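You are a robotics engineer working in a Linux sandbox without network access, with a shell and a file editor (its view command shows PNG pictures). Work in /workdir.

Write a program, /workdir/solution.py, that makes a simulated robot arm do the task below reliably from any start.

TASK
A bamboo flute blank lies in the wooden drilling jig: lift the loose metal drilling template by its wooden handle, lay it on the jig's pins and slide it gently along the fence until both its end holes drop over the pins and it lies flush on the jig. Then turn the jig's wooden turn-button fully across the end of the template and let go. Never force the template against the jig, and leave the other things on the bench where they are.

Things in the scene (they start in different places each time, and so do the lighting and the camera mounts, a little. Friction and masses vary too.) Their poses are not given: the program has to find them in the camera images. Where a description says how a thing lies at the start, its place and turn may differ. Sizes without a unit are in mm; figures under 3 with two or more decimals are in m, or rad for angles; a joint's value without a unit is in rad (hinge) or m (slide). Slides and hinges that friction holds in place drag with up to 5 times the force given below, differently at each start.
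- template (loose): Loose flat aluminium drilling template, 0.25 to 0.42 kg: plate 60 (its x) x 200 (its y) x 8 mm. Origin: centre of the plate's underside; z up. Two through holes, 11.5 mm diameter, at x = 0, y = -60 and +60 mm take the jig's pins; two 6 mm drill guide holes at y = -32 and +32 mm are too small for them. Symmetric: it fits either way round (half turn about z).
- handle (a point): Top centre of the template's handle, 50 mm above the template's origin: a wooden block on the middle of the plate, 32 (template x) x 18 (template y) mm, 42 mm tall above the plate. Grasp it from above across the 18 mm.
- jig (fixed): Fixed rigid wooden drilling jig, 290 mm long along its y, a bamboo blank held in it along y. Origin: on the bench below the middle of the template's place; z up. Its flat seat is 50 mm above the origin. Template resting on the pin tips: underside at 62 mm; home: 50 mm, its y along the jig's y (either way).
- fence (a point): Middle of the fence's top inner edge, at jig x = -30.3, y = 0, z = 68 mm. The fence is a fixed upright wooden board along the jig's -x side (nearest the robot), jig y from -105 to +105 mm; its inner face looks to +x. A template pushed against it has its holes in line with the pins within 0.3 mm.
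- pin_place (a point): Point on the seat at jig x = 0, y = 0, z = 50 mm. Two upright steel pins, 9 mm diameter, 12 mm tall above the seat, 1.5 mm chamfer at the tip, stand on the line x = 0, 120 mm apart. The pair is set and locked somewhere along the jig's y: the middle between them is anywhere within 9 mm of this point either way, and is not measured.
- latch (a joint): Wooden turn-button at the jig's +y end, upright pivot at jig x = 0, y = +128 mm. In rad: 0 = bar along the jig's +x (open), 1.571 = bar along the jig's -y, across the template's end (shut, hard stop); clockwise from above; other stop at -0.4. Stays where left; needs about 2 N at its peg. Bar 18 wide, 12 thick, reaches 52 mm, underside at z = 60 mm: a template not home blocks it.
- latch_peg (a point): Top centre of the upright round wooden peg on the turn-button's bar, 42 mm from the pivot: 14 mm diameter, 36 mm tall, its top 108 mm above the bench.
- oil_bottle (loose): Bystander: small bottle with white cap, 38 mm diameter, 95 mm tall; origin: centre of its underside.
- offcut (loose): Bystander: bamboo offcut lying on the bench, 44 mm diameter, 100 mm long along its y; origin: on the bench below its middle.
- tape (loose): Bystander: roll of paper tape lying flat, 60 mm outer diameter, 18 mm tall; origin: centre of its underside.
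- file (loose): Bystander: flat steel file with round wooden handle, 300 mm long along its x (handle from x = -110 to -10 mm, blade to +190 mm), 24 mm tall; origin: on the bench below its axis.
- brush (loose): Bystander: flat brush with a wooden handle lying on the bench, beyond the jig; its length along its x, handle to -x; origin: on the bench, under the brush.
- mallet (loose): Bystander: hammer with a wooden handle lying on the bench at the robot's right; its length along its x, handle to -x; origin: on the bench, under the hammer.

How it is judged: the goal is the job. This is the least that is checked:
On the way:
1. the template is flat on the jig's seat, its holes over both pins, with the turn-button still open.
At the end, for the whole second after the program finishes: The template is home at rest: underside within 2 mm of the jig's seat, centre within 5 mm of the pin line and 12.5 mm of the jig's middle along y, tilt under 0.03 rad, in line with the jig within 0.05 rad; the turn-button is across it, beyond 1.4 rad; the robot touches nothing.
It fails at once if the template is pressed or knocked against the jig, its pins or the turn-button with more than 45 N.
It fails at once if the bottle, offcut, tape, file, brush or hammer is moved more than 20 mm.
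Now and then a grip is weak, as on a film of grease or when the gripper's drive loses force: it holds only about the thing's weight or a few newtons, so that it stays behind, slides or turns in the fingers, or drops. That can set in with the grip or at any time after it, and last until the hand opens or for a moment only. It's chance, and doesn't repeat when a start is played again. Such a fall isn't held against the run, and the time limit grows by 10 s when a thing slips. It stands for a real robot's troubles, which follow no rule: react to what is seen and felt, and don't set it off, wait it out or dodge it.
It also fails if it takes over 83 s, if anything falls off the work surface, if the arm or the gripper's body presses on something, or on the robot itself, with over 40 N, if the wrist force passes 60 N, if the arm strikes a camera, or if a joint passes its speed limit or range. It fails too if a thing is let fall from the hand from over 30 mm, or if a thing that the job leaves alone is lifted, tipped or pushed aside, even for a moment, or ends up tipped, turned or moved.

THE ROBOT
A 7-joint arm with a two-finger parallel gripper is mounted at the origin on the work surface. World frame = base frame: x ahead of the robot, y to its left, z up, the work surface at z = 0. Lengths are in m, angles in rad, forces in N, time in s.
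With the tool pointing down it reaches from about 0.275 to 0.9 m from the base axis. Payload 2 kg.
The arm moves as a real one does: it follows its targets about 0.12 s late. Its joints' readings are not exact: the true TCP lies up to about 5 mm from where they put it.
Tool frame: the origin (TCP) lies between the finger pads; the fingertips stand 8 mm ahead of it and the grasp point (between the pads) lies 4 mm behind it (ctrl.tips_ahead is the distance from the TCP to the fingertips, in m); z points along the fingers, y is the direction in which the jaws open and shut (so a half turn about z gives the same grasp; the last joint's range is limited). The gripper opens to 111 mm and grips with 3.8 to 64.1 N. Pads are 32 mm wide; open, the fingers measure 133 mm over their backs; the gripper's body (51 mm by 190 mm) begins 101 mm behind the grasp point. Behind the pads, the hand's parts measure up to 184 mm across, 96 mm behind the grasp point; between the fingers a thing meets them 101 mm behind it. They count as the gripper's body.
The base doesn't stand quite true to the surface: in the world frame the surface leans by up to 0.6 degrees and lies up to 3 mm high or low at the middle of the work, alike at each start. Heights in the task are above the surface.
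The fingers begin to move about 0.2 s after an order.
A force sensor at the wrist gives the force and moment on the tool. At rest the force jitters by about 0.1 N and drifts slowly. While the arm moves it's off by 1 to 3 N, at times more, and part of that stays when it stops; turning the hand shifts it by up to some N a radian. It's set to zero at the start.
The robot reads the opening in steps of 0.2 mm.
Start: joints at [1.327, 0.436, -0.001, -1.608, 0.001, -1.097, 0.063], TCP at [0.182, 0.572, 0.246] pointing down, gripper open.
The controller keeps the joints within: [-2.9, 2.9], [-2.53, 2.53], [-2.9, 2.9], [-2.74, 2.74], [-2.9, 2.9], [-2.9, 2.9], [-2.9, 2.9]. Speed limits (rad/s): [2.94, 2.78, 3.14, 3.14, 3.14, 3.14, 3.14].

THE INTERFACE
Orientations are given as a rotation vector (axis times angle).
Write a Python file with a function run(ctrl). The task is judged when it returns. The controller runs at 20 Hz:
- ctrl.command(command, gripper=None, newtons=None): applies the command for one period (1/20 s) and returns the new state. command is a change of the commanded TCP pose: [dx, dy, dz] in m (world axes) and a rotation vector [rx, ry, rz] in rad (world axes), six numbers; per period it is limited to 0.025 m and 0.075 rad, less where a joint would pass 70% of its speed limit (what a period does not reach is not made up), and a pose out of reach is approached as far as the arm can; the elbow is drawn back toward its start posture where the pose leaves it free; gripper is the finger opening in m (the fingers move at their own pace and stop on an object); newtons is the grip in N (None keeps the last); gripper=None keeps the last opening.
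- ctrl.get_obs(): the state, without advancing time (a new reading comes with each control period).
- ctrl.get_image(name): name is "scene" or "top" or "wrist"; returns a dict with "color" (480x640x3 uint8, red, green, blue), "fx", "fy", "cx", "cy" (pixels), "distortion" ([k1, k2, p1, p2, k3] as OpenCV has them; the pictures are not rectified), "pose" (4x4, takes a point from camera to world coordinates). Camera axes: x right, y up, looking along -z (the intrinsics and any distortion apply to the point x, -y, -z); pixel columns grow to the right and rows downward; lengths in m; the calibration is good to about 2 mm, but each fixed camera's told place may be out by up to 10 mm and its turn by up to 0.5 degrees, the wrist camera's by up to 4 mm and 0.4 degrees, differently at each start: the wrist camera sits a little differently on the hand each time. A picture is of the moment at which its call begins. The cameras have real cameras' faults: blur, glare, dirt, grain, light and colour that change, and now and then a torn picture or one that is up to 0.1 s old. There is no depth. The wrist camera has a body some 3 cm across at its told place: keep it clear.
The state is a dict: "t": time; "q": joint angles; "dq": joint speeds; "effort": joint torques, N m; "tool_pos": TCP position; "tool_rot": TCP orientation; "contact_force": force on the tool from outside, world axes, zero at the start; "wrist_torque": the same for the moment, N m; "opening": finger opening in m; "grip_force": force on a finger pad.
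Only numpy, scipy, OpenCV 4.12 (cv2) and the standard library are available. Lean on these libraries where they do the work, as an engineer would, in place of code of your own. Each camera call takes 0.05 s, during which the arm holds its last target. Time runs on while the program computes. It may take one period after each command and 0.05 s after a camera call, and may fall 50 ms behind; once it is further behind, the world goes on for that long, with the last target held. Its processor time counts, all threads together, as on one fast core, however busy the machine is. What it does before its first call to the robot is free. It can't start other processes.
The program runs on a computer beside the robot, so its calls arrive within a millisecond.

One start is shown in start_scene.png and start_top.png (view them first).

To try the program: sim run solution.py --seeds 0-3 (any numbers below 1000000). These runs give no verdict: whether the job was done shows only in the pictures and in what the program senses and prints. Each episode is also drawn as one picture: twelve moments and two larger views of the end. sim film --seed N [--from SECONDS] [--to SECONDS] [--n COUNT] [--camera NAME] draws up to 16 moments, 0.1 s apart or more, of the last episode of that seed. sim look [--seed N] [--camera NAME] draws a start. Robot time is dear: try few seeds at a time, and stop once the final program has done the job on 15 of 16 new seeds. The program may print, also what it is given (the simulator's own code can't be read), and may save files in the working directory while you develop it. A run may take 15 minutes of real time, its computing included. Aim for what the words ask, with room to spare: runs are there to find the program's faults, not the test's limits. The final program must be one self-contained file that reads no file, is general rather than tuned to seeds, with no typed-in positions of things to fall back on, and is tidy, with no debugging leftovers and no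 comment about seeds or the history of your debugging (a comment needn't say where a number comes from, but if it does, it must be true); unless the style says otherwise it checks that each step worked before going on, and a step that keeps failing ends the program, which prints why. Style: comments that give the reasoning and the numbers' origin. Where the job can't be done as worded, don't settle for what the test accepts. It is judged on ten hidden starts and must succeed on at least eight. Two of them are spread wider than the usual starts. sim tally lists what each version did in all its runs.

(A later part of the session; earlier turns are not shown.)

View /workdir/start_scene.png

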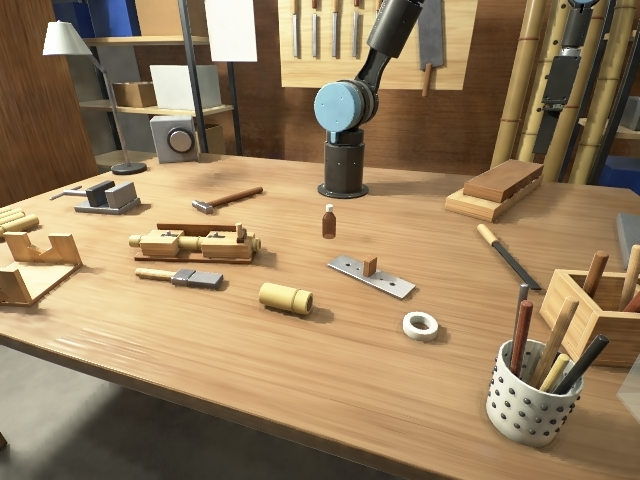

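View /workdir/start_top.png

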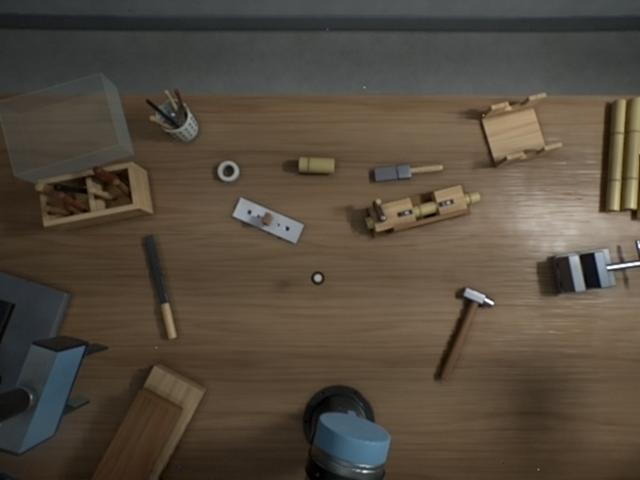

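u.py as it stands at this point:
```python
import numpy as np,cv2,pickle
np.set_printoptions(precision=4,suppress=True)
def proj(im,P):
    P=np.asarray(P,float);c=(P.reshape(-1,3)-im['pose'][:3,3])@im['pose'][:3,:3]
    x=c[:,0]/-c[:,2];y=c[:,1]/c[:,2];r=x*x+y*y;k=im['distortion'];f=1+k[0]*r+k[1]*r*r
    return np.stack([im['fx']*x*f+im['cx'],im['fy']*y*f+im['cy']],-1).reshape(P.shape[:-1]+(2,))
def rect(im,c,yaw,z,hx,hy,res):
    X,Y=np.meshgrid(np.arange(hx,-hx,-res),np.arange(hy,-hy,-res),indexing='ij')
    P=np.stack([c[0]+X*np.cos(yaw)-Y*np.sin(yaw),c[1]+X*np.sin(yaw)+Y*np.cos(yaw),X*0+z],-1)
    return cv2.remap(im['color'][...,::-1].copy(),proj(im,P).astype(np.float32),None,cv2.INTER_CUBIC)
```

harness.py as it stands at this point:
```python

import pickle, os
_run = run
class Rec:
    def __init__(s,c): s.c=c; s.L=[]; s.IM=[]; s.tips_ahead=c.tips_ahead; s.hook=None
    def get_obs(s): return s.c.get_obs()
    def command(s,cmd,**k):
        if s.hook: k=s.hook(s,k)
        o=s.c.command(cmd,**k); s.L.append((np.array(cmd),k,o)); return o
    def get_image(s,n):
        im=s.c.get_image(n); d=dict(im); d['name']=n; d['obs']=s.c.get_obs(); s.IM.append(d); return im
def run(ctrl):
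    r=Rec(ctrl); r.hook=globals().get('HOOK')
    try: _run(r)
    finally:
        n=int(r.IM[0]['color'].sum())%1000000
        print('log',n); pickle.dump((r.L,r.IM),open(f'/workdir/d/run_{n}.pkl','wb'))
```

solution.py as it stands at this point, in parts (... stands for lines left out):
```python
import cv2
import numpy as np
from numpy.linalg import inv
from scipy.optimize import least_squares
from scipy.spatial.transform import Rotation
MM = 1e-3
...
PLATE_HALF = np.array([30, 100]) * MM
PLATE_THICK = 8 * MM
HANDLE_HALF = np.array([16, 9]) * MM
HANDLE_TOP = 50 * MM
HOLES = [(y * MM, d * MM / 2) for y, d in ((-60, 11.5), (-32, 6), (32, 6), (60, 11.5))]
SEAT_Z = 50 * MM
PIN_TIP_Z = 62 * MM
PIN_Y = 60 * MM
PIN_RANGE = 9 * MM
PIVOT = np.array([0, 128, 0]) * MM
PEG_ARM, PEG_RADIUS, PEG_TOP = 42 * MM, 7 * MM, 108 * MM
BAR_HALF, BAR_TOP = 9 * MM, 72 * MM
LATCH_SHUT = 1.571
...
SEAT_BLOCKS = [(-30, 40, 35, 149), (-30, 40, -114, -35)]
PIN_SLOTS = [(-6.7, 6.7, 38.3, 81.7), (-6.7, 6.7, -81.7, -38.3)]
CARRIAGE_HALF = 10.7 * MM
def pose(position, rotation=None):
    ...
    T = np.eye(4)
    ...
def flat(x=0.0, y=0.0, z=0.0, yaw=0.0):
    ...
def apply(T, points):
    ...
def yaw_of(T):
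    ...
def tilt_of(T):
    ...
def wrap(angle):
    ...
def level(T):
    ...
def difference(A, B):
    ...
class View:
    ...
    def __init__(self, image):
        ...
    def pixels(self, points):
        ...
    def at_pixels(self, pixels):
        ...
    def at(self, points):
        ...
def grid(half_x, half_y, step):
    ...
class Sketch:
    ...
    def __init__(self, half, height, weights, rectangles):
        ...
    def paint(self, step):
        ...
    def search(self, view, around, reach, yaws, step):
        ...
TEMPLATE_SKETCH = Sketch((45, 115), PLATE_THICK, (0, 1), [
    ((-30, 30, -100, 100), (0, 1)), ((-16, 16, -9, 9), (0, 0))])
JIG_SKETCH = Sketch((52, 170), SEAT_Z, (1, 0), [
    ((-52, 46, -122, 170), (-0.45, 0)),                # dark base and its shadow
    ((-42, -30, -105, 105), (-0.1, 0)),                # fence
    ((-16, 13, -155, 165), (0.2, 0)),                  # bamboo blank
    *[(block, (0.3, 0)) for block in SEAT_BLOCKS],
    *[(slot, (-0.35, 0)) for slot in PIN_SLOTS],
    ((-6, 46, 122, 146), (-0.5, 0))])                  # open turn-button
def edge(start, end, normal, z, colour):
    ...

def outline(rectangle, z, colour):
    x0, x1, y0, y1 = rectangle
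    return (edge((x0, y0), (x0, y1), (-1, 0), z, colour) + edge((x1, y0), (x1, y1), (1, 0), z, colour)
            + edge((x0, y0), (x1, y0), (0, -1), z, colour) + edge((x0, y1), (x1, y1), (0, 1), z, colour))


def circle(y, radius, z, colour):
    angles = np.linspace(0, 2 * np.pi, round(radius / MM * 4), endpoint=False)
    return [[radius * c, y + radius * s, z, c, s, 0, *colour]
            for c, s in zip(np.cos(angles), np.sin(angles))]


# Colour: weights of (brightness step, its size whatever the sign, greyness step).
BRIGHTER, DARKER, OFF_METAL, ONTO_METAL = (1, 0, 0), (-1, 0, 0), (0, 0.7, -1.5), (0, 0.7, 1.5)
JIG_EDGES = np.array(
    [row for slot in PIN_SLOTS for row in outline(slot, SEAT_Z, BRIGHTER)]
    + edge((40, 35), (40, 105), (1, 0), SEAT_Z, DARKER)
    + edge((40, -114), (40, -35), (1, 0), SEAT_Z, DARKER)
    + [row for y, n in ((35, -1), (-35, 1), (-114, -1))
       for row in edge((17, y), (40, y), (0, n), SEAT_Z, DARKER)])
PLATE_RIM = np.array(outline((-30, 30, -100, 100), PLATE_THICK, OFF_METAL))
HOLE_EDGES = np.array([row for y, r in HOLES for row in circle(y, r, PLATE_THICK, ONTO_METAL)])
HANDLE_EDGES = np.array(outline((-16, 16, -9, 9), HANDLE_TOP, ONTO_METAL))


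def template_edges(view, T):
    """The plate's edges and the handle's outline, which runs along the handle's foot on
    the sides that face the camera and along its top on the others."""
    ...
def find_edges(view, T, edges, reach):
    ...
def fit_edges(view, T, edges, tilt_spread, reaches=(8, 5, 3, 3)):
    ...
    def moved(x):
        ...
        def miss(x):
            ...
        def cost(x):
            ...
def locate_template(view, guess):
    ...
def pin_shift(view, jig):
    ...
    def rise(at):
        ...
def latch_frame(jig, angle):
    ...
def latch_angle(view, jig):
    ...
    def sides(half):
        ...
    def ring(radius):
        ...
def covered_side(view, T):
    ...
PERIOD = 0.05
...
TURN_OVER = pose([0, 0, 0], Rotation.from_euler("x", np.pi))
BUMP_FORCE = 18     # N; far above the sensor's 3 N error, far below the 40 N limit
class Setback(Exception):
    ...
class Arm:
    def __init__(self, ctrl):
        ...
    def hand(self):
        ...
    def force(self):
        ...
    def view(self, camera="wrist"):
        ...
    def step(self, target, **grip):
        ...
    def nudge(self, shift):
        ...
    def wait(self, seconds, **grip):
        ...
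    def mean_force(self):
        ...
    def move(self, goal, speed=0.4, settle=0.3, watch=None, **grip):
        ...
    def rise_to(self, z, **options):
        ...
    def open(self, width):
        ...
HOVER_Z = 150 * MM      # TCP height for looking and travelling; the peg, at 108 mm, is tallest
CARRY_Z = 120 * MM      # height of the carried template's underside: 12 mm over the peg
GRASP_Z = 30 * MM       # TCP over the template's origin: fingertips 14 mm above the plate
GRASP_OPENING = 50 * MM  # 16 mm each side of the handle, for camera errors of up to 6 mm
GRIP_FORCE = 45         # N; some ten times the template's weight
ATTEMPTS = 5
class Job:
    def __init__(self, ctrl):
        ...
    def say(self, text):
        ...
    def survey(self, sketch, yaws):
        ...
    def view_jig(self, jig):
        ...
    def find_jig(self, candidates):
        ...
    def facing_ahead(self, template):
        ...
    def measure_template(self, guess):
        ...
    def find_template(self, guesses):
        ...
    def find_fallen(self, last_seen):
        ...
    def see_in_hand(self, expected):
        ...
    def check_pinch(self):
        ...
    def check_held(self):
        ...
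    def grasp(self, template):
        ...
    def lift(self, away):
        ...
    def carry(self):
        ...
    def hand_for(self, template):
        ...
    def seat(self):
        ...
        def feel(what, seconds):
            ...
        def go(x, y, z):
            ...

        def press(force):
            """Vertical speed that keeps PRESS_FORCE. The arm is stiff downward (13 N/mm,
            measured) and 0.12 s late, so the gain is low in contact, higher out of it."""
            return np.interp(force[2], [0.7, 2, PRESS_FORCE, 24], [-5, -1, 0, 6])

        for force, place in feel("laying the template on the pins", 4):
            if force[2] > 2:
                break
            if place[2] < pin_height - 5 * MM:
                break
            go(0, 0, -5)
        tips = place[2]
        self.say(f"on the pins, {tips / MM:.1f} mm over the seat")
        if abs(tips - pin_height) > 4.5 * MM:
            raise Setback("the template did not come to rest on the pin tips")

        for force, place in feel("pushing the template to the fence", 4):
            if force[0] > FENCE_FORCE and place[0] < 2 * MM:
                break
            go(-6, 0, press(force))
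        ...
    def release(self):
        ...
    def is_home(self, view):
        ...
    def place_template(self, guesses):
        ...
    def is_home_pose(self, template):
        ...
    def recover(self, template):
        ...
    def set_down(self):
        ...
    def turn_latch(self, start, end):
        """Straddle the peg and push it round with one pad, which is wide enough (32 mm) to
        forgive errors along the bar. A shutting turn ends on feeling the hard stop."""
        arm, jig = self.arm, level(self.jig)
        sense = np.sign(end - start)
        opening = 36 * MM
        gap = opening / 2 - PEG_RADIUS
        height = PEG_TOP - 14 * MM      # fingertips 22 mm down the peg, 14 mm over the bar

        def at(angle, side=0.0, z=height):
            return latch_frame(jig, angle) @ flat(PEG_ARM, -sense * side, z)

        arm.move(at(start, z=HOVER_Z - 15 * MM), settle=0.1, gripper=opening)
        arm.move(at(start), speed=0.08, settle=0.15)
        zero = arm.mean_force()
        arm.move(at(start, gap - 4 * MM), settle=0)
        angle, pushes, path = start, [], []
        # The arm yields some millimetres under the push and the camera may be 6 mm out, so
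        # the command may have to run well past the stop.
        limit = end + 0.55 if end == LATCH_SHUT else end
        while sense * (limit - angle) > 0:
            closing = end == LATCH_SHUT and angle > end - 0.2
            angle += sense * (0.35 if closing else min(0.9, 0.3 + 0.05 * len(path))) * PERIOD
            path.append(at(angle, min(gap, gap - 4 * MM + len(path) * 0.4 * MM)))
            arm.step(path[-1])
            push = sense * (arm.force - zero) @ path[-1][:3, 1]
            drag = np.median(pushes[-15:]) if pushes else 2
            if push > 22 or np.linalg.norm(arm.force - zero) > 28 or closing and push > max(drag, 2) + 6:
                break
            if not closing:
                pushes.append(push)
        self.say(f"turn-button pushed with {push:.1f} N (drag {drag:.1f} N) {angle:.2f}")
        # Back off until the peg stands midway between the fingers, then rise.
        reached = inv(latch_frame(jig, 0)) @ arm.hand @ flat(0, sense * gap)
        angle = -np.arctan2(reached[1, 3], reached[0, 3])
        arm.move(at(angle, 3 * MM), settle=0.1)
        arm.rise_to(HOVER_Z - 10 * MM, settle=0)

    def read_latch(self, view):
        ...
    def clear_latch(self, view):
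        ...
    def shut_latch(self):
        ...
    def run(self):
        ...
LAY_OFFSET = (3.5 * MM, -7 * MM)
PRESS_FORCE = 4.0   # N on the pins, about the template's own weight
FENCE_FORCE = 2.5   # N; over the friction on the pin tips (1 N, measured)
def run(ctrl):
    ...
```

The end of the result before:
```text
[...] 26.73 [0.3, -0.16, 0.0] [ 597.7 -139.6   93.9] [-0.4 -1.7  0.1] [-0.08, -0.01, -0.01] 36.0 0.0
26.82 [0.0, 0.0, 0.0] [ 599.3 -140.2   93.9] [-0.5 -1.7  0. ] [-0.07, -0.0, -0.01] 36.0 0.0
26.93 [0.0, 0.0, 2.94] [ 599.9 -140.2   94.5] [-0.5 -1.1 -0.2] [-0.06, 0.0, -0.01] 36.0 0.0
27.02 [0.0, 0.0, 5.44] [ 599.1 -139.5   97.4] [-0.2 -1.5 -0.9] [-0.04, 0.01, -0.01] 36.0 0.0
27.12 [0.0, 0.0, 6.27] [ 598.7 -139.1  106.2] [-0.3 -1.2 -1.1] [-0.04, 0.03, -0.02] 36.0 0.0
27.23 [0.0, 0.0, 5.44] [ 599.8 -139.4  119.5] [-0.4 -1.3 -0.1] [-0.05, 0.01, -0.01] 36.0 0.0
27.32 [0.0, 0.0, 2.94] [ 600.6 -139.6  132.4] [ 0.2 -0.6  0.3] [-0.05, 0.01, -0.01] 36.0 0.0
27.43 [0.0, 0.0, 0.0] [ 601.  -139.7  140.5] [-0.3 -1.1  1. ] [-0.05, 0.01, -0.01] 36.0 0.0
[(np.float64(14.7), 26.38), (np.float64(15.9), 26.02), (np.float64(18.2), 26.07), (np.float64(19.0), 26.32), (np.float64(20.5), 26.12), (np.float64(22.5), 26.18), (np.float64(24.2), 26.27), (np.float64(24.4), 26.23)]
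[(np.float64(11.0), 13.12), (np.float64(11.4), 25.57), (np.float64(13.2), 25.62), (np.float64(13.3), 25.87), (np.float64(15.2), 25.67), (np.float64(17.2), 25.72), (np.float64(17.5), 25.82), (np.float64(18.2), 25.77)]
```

```bash
cd /workdir; python3 - <<'E'
s=open('ctl.py').read()
s=s.replace('''            if force[2] > 2:
                break
            if place[2] < pin_height - 5 * MM:
                break
            go(0, 0, -5)
''','''            if force[2] > 2 or place[2] < pin_height - 5 * MM:
                break
            go(0, 0, -4)
        go(0, 0, 6)         # take back most of what the lag would still add
        arm.wait(0.15)
''')
s=s.replace("go(-6, 0, press(force))","go(-5, 0, press(force))")
s=s.replace("(0.35 if closing","(0.28 if closing").replace("max(drag, 2) + 6","max(drag, 2) + 5")
s=s.replace('''        # Back off until''','''        arm.step(path[max(len(path) - 4, 0)])       # take back what the lag would still add
        # Back off until''')
open('ctl.py','w').write(s)
E
cat vis.py ctl.py > solution.py;cat solution.py harness.py > dev.py; sim run dev.py --seeds 9-14
```

```text
seed 9: ran (33.46 s, 0.31 s of it while the program computed)
  peaks (forces smoothed over 0.04 s; joint_speed as a share of its limit): {'wrist_N': 9.93, 'joint_speed': 0.33}
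  printed:
      4.0 s  jig found; pins set +4.0 mm along it
      4.0 s  turn-button at 0.03 rad 0.46
     16.2 s  on the pins, 11.1 mm over the seat
     17.2 s  at the fence, -0.0 mm from where it was seen
     19.1 s  dropping over the pins, -0.6 mm from where they were seen
     20.3 s  seated, 12.1 mm below the pin tips
     22.7 s  template off home by [ 0.4 -0.9 -0.2] mm, tilt 0.019 rad, fit 0.66
     23.1 s  turn-button at 0.04 rad 0.46
     28.5 s  turn-button pushed with 7.6 N (drag 2.1 N) 1.71
     32.1 s  turn-button at 1.56 rad 0.38
     32.1 s  template off home by [0.  1.8 8.2] mm, tilt 0.041 rad, fit 0.77
     32.1 s  giving up: the turn-button is shut but the template is not seen home
    log 376441
seed 10: ran (32.36 s, 0.31 s of it while the program computed)
  peaks (forces smoothed over 0.04 s; joint_speed as a share of its limit): {'wrist_N': 19.57, 'joint_speed': 0.33}
  printed:
      3.6 s  jig found; pins set +0.1 mm along it
      3.6 s  turn-button at -0.28 rad 0.42
     14.6 s  on the pins, 11.5 mm over the seat
     15.4 s  at the fence, +0.2 mm from where it was seen
     17.2 s  dropping over the pins, -0.6 mm from where they were seen
     18.4 s  seated, 12.2 mm below the pin tips
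     20.9 s  template off home by [1.  0.2 0.2] mm, tilt 0.011 rad, fit 0.91
     21.4 s  turn-button at -0.28 rad 0.43
     27.2 s  turn-button pushed with 16.0 N (drag 9.9 N) 1.78
     31.0 s  turn-button at 1.55 rad 0.75
     31.0 s  template off home by [ 1.1  0.2 -0.3] mm, tilt 0.013 rad, fit 0.88
     31.0 s  done
    log 677582
seed 11: ran (31.84 s, 0.29 s of it while the program computed)
  peaks (forces smoothed over 0.04 s; joint_speed as a share of its limit): {'wrist_N': 9.27, 'joint_speed': 0.33}
  printed:
      3.7 s  jig found; pins set -6.5 mm along it
      3.7 s  turn-button at 0.03 rad 0.30
     14.7 s  on the pins, 11.3 mm over the seat
     15.6 s  at the fence, +0.3 mm from where it was seen
     17.8 s  dropping over the pins, +0.4 mm from where they were seen
     19.0 s  seated, 12.0 mm below the pin tips
     21.4 s  template off home by [0.8 0.8 0.9] mm, tilt 0.032 rad, fit 0.91
     21.9 s  turn-button at 0.02 rad 0.35
     26.9 s  turn-button pushed with 8.4 N (drag 3.2 N) 1.64
     30.5 s  turn-button at 1.55 rad 1.11
     30.5 s  template off home by [1.1 0.8 0.9] mm, tilt 0.030 rad, fit 0.90
     30.5 s  done
    log 61812
seed 12: ran (31.34 s, 0.24 s of it while the program computed)
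  peaks (forces smoothed over 0.04 s; joint_speed as a share of its limit): {'wrist_N': 16.44, 'joint_speed': 0.33}
  printed:
      2.9 s  jig found; pins set -2.5 mm along it
      2.9 s  turn-button at -0.26 rad 0.45
     13.1 s  on the pins, 12.3 mm over the seat
     14.1 s  at the fence, +0.5 mm from where it was seen
     15.9 s  dropping over the pins, -1.1 mm from where they were seen
     17.1 s  seated, 12.1 mm below the pin tips
     19.5 s  template off home by [ 0.8 -0.2  1.4] mm, tilt 0.015 rad, fit 0.87
     19.9 s  turn-button at -0.25 rad 0.47
     26.1 s  turn-button pushed with 13.9 N (drag 7.6 N) 1.86
     30.0 s  turn-button at 1.55 rad 0.38
     30.0 s  template off home by [ 0.9 -0.2  1.1] mm, tilt 0.012 rad, fit 0.88
     30.0 s  done
    log 749893
seed 13: ran (33.58 s, 0.33 s of it while the program computed)
  peaks (forces smoothed over 0.04 s; joint_speed as a share of its limit): {'wrist_N': 14.65, 'joint_speed': 0.38}
  printed:
      3.9 s  jig found; pins set -7.8 mm along it
      3.9 s  turn-button at 0.04 rad 0.64
     15.5 s  on the pins, 11.6 mm over the seat
     16.3 s  at the fence, +0.5 mm from where it was seen
     18.7 s  dropping over the pins, -0.2 mm from where they were seen
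     19.9 s  seated, 11.9 mm below the pin tips
     22.3 s  template off home by [ 1.5 -0.1 -0.2] mm, tilt 0.022 rad, fit 0.90
     22.8 s  turn-button at 0.05 rad 0.60
     28.4 s  turn-button pushed with 11.0 N (drag 5.5 N) 1.81
     32.2 s  turn-button at 1.55 rad 0.63
     32.2 s  template off home by [1.5 0.1 0.4] mm, tilt 0.024 rad, fit 0.92
     32.2 s  done
    log 800133
seed 14: ran (34.7 s, 0.4 s of it while the program computed)
  peaks (forces smoothed over 0.04 s; joint_speed as a share of its limit): {'wrist_N': 11.31, 'joint_speed': 0.33}
  printed:
      3.9 s  jig found; pins set +2.8 mm along it
      3.9 s  turn-button at -0.11 rad 0.49
      8.8 s  drawing the template out from under something
     17.5 s  on the pins, 12.4 mm over the seat
     18.3 s  at the fence, +0.6 mm from where it was seen
     20.7 s  dropping over the pins, -0.0 mm from where they were seen
     21.8 s  seated, 11.8 mm below the pin tips
     24.2 s  template off home by [ 0.2 -0.8  0.8] mm, tilt 0.015 rad, fit 0.83
     24.6 s  turn-button at -0.08 rad 0.45
     29.8 s  turn-button pushed with 8.0 N (drag 2.9 N) 1.64
     33.3 s  turn-button at 1.55 rad 0.54
     33.3 s  template off home by [ 0.3 -0.7  1.4] mm, tilt 0.015 rad, fit 0.79
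     33.3 s  done
    log 689715
seed 9 drawn, picture: /workdir/pics/film_11_9.png
seed 10 drawn, picture: /workdir/pics/film_11_10.png
seed 11 drawn, picture: /workdir/pics/film_11_11.png
seed 12 drawn, picture: /workdir/pics/film_11_12.png
seed 13 drawn, picture: /workdir/pics/film_11_13.png
seed 14 drawn, picture: /workdir/pics/film_11_14.png
6 run
```

```bash
cd /workdir; cat > sh.py <<'E'
import pickle,sys,numpy as np,cv2
O=[]
for a in sys.argv[1:]:
    n,ii=a.split(':');L,IM=pickle.load(open(f'd/run_{n}.pkl','rb'))
    for i in (range(len(IM)) if ii=='a' else map(int,ii.split(','))):
        c=IM[i]['color'][...,::-1].copy();cv2.putText(c,f"{n}:{i} t={IM[i]['obs']['t']:.1f}",(5,470),0,.7,(0,255,255),2);O.append(c)
while len(O)%3:O.append(O[0]*0)
cv2.imwrite('m.png',np.vstack([np.hstack(O[k:k+3]) for k in range(0,len(O),3)]))
E
python3 sh.py 376441:2,3,6,8,10 61812:8 689715:3,4,5; sim film --seed 14 --from 7.5 --to 13 --n 12 --camera wrist
```

View /workdir/m.png

```text
picture: /workdir/pics/part_0_14.png
```

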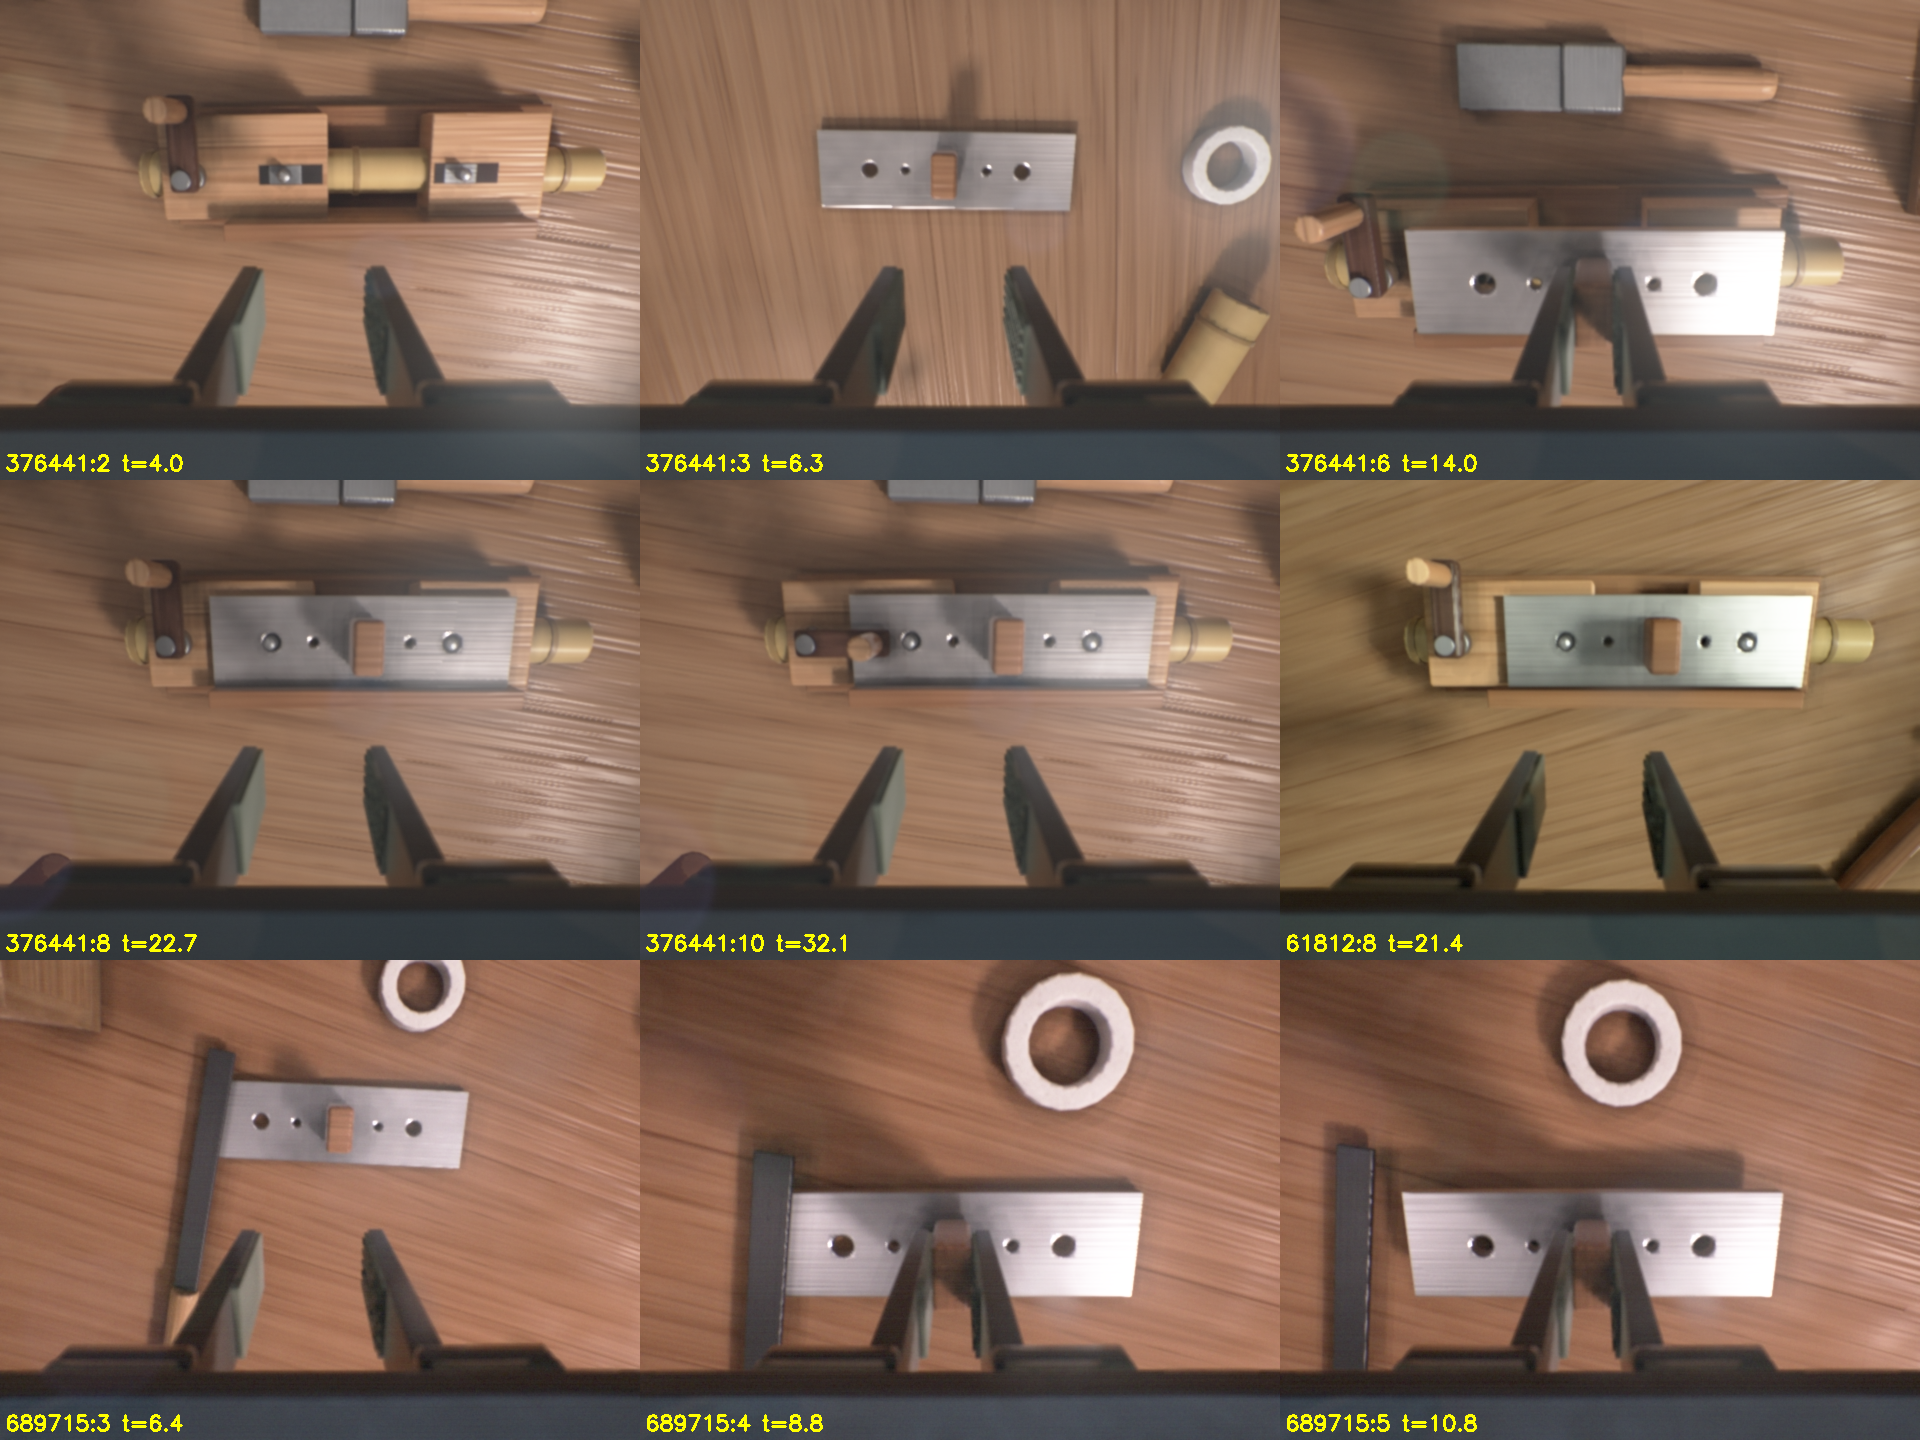

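View /workdir/pics/film_11_14.png

```bash
cd /workdir; cat > t4.py <<'E'
from solution import *
import pickle,glob
np.set_printoptions(precision=3,suppress=True,linewidth=200)
# file position before and after in the wrist camera (seed 14)
from u import rect
L,IM=pickle.load(open('d/run_689715.pkl','rb'))
cv2.imwrite('m.png',np.hstack([rect(IM[i],[.58,.46],0,.012,.12,.08,.0004) for i in (3,4,5)]))
for f in sorted(glob.glob('d/run_*.pkl')):
    L,IM=pickle.load(open(f,'rb'))
    g=JIG_SKETCH.search(View(IM[0]),flat(.55,0),.45,np.radians(np.arange(-72,73,4)),.004)[0][1]
    v=View(IM[2]);r=JIG_SKETCH.search(v,g,.035,yaw_of(g)+np.radians(np.arange(-8,8.1,1.5)),.0015)[0][1]
    J,ok=fit_edges(v,r,JIG_EDGES,.003);H=J@flat(0,pin_shift(v,J),SEAT_Z);print(f,ok.mean())
    for i in (-3,-1):
        v=View(IM[i]);s=''
        for D in (np.eye(4),flat(z=-.012),pose([0,0,-.007],Rotation.from_euler('x',.075)),flat(0,.005,-.012)):
            G=H@D;T,ok=fit_edges(v,G,template_edges(v,G),.005,(3,3,2));o=inv(G)@T
            s+=' | %.2f %s %.3f'%(ok.mean(),(o[:3,3]*1e3).round(1),tilt_of(o))
        print(s)
E
python3 t4.py
```

View /workdir/m.png

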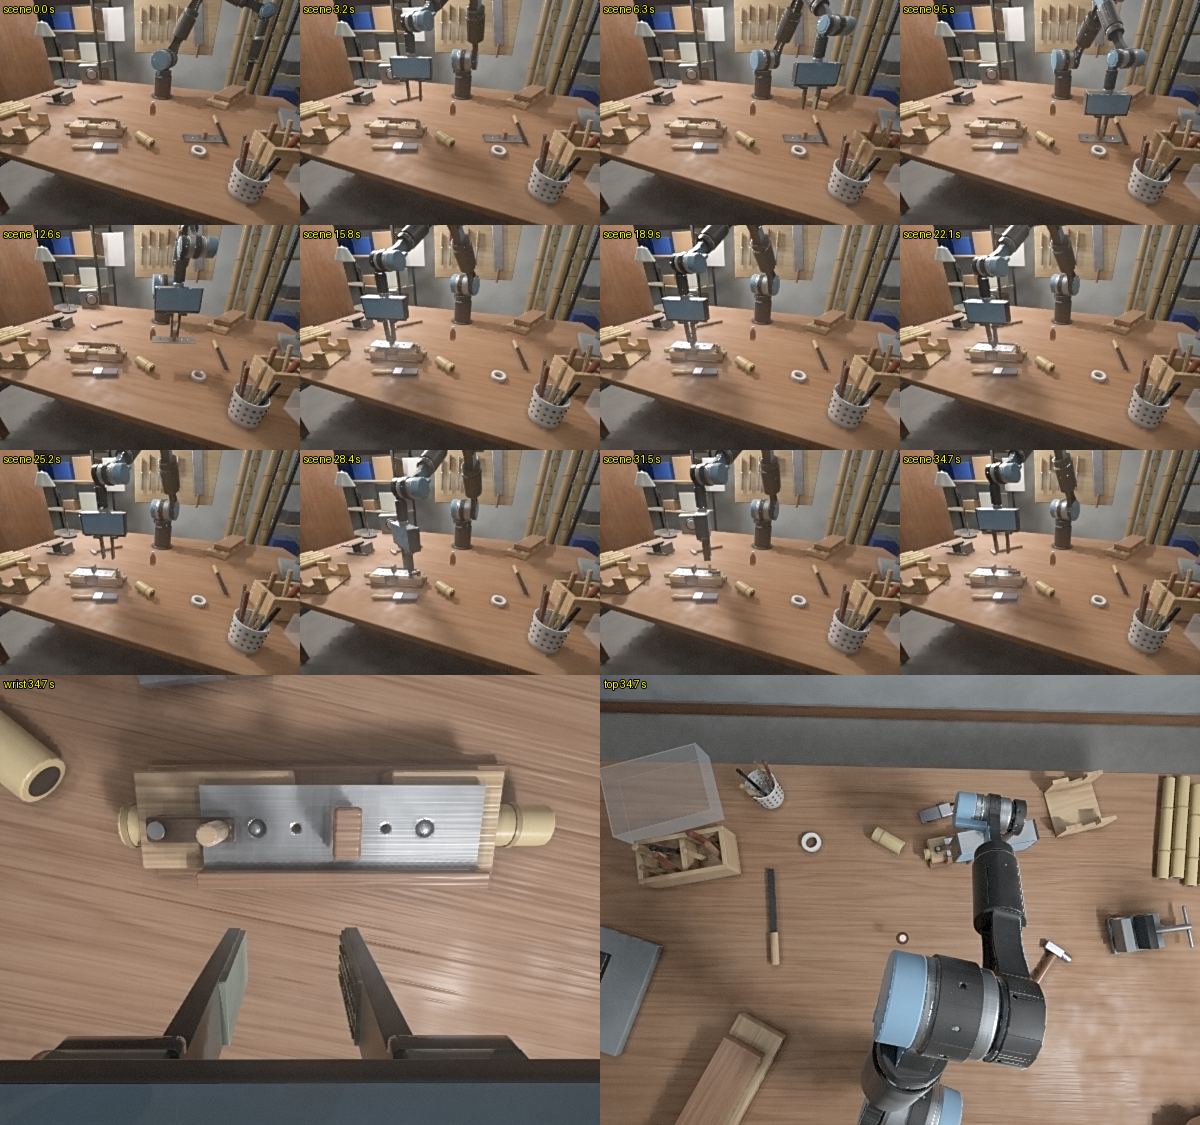

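```text
d/run_235318.pkl 0.9099099099099099
 | 0.99 [ 0.6 -0.3  1.1] 0.003 | 1.00 [ 0.6 -0.3 13. ] 0.003 | 0.87 [ 0.5 -0.2  8.4] 0.009 | 0.99 [ 0.7 -5.3 13. ] 0.003
 | 0.99 [ 0.8 -0.2  1.1] 0.004 | 0.99 [ 0.8 -0.2 13. ] 0.004 | 0.84 [ 0.7 -0.2  8.5] 0.008 | 0.99 [ 0.8 -5.2 13. ] 0.004
d/run_376441.pkl 0.918918918918919
 | 0.79 [ 0.5 -1.1  0. ] 0.003 | 0.81 [ 0.5 -1.1 12.1] 0.003 | 0.80 [ 0.4 -0.2 11.8] 0.003 | 0.84 [ 0.2 -3.5 18.5] 0.005
 | 0.83 [0.3 1.7 7.8] 0.008 | 0.82 [ 0.5 -1.  12.1] 0.002 | 0.83 [ 0.5 -0.  12.5] 0.005 | 0.83 [ 0.4 -3.2 18.9] 0.006
d/run_570468.pkl 0.9459459459459459
 | 0.95 [ 1.1 -0.   1.3] 0.003 | 0.95 [ 1.1 -0.1 13.2] 0.003 | 0.87 [1.3 0.4 7.3] 0.003 | 0.96 [ 1.1 -5.1 13.3] 0.003
 | 0.92 [1.2 0.1 1.7] 0.003 | 0.92 [ 1.2  0.1 13.6] 0.003 | 0.82 [ 1.4  0.8 11.7] 0.009 | 0.83 [ 1.5 -2.9 17.8] 0.006
d/run_61812.pkl 0.8468468468468469
 | 0.94 [1.  0.4 1.4] 0.005 | 0.96 [ 1.   0.4 13.2] 0.004 | 0.83 [1.1 0.7 6.8] 0.007 | 0.93 [ 1.  -4.5 13.3] 0.005
 | 0.93 [1.1 0.4 1.5] 0.003 | 0.94 [ 1.1  0.3 13.2] 0.003 | 0.82 [1.2 0.8 6.8] 0.006 | 0.90 [ 1.1 -4.2 12.7] 0.005
d/run_677582.pkl 1.0
 | 0.98 [1.1 0.1 0.3] 0.005 | 0.98 [ 1.1  0.1 12.1] 0.005 | 0.85 [1.1 0.1 6.2] 0.008 | 0.96 [ 1.  -4.5 11.6] 0.004
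 | 0.96 [ 1.2  0.1 -0.1] 0.006 | 0.97 [ 1.2  0.1 11.7] 0.006 | 0.84 [1.2 0.3 5.8] 0.007 | 0.93 [ 1.1 -4.1 10.6] 0.005
d/run_689715.pkl 0.9009009009009009
 | 0.99 [ 0.2 -0.9  0.9] 0.004 | 0.99 [ 0.2 -0.9 12.8] 0.004 | 0.83 [ 0.4 -0.6 10.9] 0.004 | 0.82 [ 0.4 -3.3 18.5] 0.006
 | 0.96 [ 0.4 -0.8  1.4] 0.002 | 0.97 [ 0.4 -0.9 13.1] 0.003 | 0.85 [ 0.6  0.8 14.2] 0.005 | 0.83 [ 0.5 -3.2 19.1] 0.007
d/run_749893.pkl 0.918918918918919
 | 0.94 [ 0.9 -0.3  1.5] 0.003 | 0.94 [ 0.9 -0.3 13.4] 0.003 | 0.80 [ 0.6 -0.3  7.1] 0.005 | 0.94 [ 0.9 -5.  13.6] 0.003
 | 0.93 [ 1.  -0.2  1.4] 0.003 | 0.92 [ 1.  -0.3 13.1] 0.004 | 0.80 [ 0.7 -0.3  7.4] 0.006 | 0.89 [ 1.1 -4.4 14. ] 0.003
d/run_800133.pkl 0.9099099099099099
 | 0.90 [ 1.6 -0.4  0.1] 0.004 | 0.89 [ 1.6 -0.3 11.9] 0.005 | 0.81 [ 1.5 -0.1  5.5] 0.006 | 0.92 [ 1.6 -5.2 11.6] 0.004
 | 0.91 [ 1.6 -0.2  0.8] 0.005 | 0.92 [ 1.6 -0.2 12.6] 0.006 | 0.84 [1.5 0.1 7. ] 0.006 | 0.95 [ 1.6 -4.8 12.2] 0.006
```

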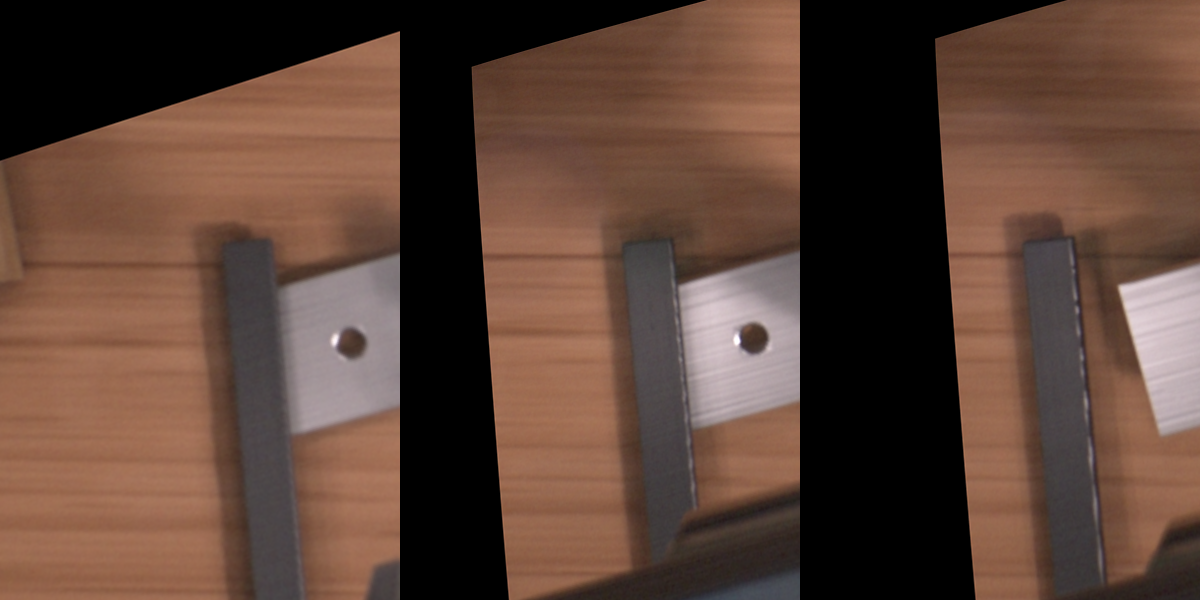

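```bash
cd /workdir; cat > t5.py <<'E'
from solution import *
import pickle,glob
O=[]
for n in (376441,689715,570468):
    L,IM=pickle.load(open(f'd/run_{n}.pkl','rb'))
    g=JIG_SKETCH.search(View(IM[0]),flat(.55,0),.45,np.radians(np.arange(-72,73,4)),.004)[0][1]
    v=View(IM[2]);r=JIG_SKETCH.search(v,g,.035,yaw_of(g)+np.radians(np.arange(-8,8.1,1.5)),.0015)[0][1]
    J,ok=fit_edges(v,r,JIG_EDGES,.003);H=J@flat(0,pin_shift(v,J),SEAT_Z)
    v=View(IM[-1]);E=template_edges(v,H);f,nn,st=find_edges(v,H,E,5)
    c=cv2.resize(IM[-1]['color'][...,::-1],None,fx=5,fy=5,interpolation=cv2.INTER_CUBIC)
    for p in v.pixels(apply(H,E[:,:3])):cv2.circle(c,np.int32((p*5+2)*16),24,(0,255,0),-1,cv2.LINE_AA,4)
    for p in f:cv2.circle(c,np.int32((p*5+2)*16),24,(0,0,255),-1,cv2.LINE_AA,4)
    O.append(c[520:1100,950:2750])
cv2.imwrite('m.png',np.vstack(O))
E
python3 t5.py
```

View /workdir/m.png

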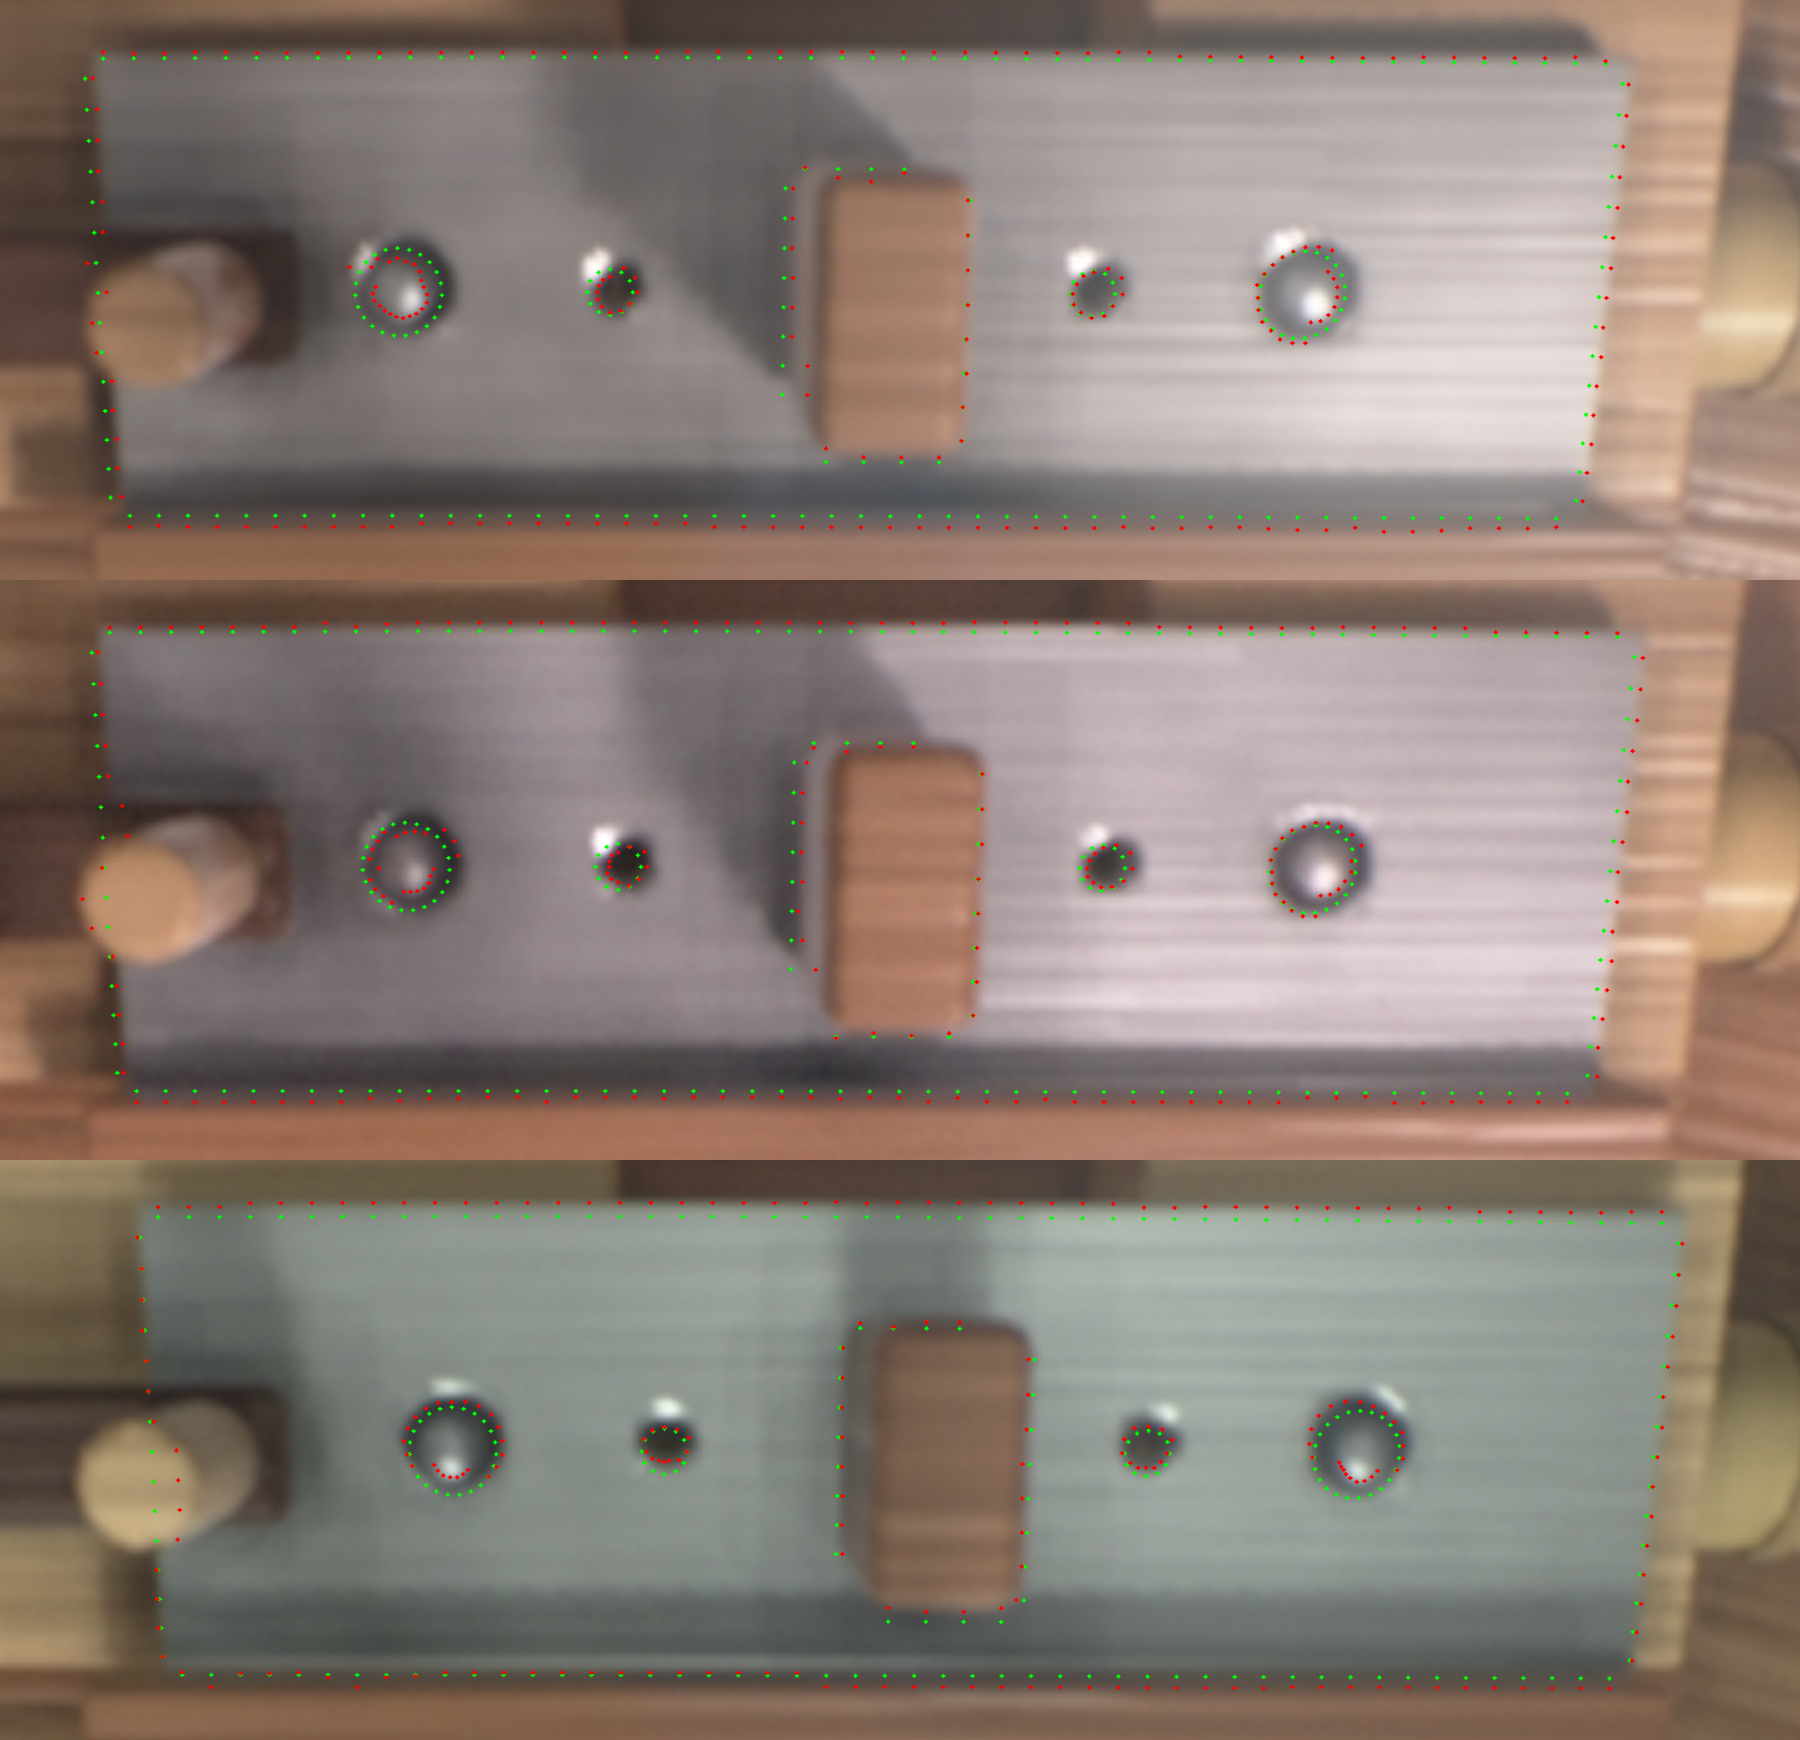

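```bash
cd /workdir; python3 - <<'E'
s=open('vis.py').read()
a=s.index('def edge(');b=s.index('def circle(')
s=s[:a]+'''def edge(start, end, normal, z, colour, spacing=4):
    """Rows of (point, outward normal, colour) along a straight edge, kept off its corners.
    Ends and spacing are in mm."""
    start, end = np.array([*start, z / MM]), np.array([*end, z / MM])
    length = np.linalg.norm(end - start)
    places = np.linspace(2.5, length - 2.5, max(3, round(length / spacing))) / length
    return [[*(start + s * (end - start)) * MM, *normal, 0, *colour] for s in places]


def outline(rectangle, z, colour, side_spacing=4, end_spacing=4):
    x0, x1, y0, y1 = rectangle
    return (edge((x0, y0), (x0, y1), (-1, 0), z, colour, side_spacing)
            + edge((x1, y0), (x1, y1), (1, 0), z, colour, side_spacing)
            + edge((x0, y0), (x1, y0), (0, -1), z, colour, end_spacing)
            + edge((x0, y1), (x1, y1), (0, 1), z, colour, end_spacing))


'''+s[b:]
s=s.replace("PLATE_RIM = np.array(outline((-30, 30, -100, 100), PLATE_THICK, OFF_METAL))",
"""# The ends get the most points: the plate's length gives its distance far better than its width.
PLATE_RIM = np.array(outline((-30, 30, -100, 100), PLATE_THICK, OFF_METAL, 6.5, 2))""")
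s=s.replace("circle(y, r, PLATE_THICK, ONTO_METAL)","circle(y, r, PLATE_THICK, OUT_OF_HOLE)")
s=s.replace('''# Colour: weights of (brightness step, its size whatever the sign, greyness step).
BRIGHTER, DARKER, OFF_METAL, ONTO_METAL = (1, 0, 0), (-1, 0, 0), (0, 0.7, -1.5), (0, 0.7, 1.5)
''','''# An edge's colour: weights of the outward step in brightness, of that step's size whatever
# its sign, and of the step in greyness.
BRIGHTER, DARKER = (1, 0, 0), (-1, 0, 0)
OFF_METAL, ONTO_METAL, OUT_OF_HOLE = (0, 0.7, -1.5), (0, 0.7, 1.5), (0.7, 0, 1)
''')
open('vis.py','w').write(s)
E
cat vis.py ctl.py > solution.py; sed -i 's/,.005,(3,3,2))/,.02)/' t4.py; python3 t4.py
```

```text
d/run_235318.pkl 0.9196428571428571
 | 0.94 [ 0.6 -0.2  1.1] 0.009 | 0.94 [ 0.6 -0.2 13.1] 0.009 | 0.96 [0.6 0.3 8.2] 0.077 | 0.95 [ 0.6 -5.2 13.1] 0.009
 | 0.94 [ 0.7 -0.1  1.1] 0.012 | 0.96 [ 0.7 -0.1 13.1] 0.012 | 0.95 [0.7 0.4 8.1] 0.082 | 0.95 [ 0.7 -5.1 13.1] 0.013
d/run_376441.pkl 0.9196428571428571
 | 0.79 [ 0.3 -0.9 -0.4] 0.014 | 0.79 [ 0.3 -0.9 11.6] 0.015 | 0.75 [ 0.3 -0.6  7. ] 0.074 | 0.69 [-0.  -6.6 17.5] 0.056
 | 0.78 [ 0.4 -0.9 -0.3] 0.012 | 0.78 [ 0.4 -0.9 11.8] 0.013 | 0.75 [ 0.4 -0.6  7.2] 0.075 | 0.69 [ 0.1 -6.5 17.5] 0.053
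d/run_570468.pkl 0.9464285714285714
 | 0.88 [ 0.9 -0.   0.9] 0.013 | 0.88 [ 0.9 -0.  12.9] 0.013 | 0.88 [0.9 0.5 8. ] 0.078 | 0.82 [ 1.  -5.7 20. ] 0.061
 | 0.89 [1.1 0.1 1. ] 0.012 | 0.91 [ 1.1  0.1 13. ] 0.013 | 0.85 [1.1 0.5 8.6] 0.068 | 0.80 [ 1.1 -5.6 20.3] 0.060
d/run_61812.pkl 0.8392857142857143
 | 0.99 [0.9 0.7 1.1] 0.025 | 0.97 [ 0.9  0.7 13. ] 0.025 | 0.95 [0.9 1.  8.5] 0.080 | 1.00 [ 0.9 -4.3 13. ] 0.025
 | 0.94 [1.1 0.7 0.9] 0.023 | 0.94 [ 1.1  0.7 13. ] 0.023 | 0.88 [1.1 1.  8.5] 0.078 | 0.94 [ 1.1 -4.3 13. ] 0.023
d/run_677582.pkl 1.0
 | 0.95 [1.1 0.  0.4] 0.010 | 0.94 [ 1.1  0.  12.4] 0.010 | 0.97 [1.1 0.6 7.4] 0.081 | 0.95 [ 1.1 -4.9 12.4] 0.010
 | 0.92 [1.2 0.1 0.3] 0.010 | 0.91 [ 1.2  0.1 12.3] 0.010 | 0.91 [1.2 0.6 7.3] 0.082 | 0.91 [ 1.2 -4.9 12.3] 0.011
d/run_689715.pkl 0.9017857142857143
 | 0.90 [ 0.1 -0.9  0.5] 0.009 | 0.90 [ 0.1 -0.9 12.5] 0.010 | 0.87 [ 0.1 -0.5  7.8] 0.073 | 0.90 [ 0.1 -5.9 12.6] 0.011
 | 0.87 [ 0.2 -0.9  0.6] 0.011 | 0.87 [ 0.2 -0.9 12.6] 0.011 | 0.85 [ 0.3 -0.5  8.1] 0.070 | 0.86 [ 0.2 -5.9 12.7] 0.010
d/run_749893.pkl 0.9196428571428571
 | 0.96 [ 0.7 -0.4  1.1] 0.009 | 0.96 [ 0.7 -0.4 13.1] 0.009 | 0.94 [0.8 0.  8.5] 0.070 | 0.96 [ 0.7 -5.4 13.1] 0.009
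 | 0.91 [ 0.8 -0.4  1. ] 0.008 | 0.90 [ 0.8 -0.4 12.9] 0.009 | 0.92 [0.8 0.2 8.1] 0.077 | 0.91 [ 0.8 -5.4 12.9] 0.009
d/run_800133.pkl 0.9107142857142857
 | 0.93 [ 1.4 -0.1  0. ] 0.021 | 0.93 [ 1.4 -0.1 12. ] 0.020 | 0.92 [1.5 0.3 7.1] 0.091 | 0.93 [ 1.4 -5.1 12.1] 0.021
 | 0.91 [ 1.4 -0.   0.3] 0.023 | 0.92 [ 1.5 -0.  12.2] 0.023 | 0.92 [1.5 0.5 7.3] 0.092 | 0.91 [ 1.4 -5.  12.2] 0.023
```

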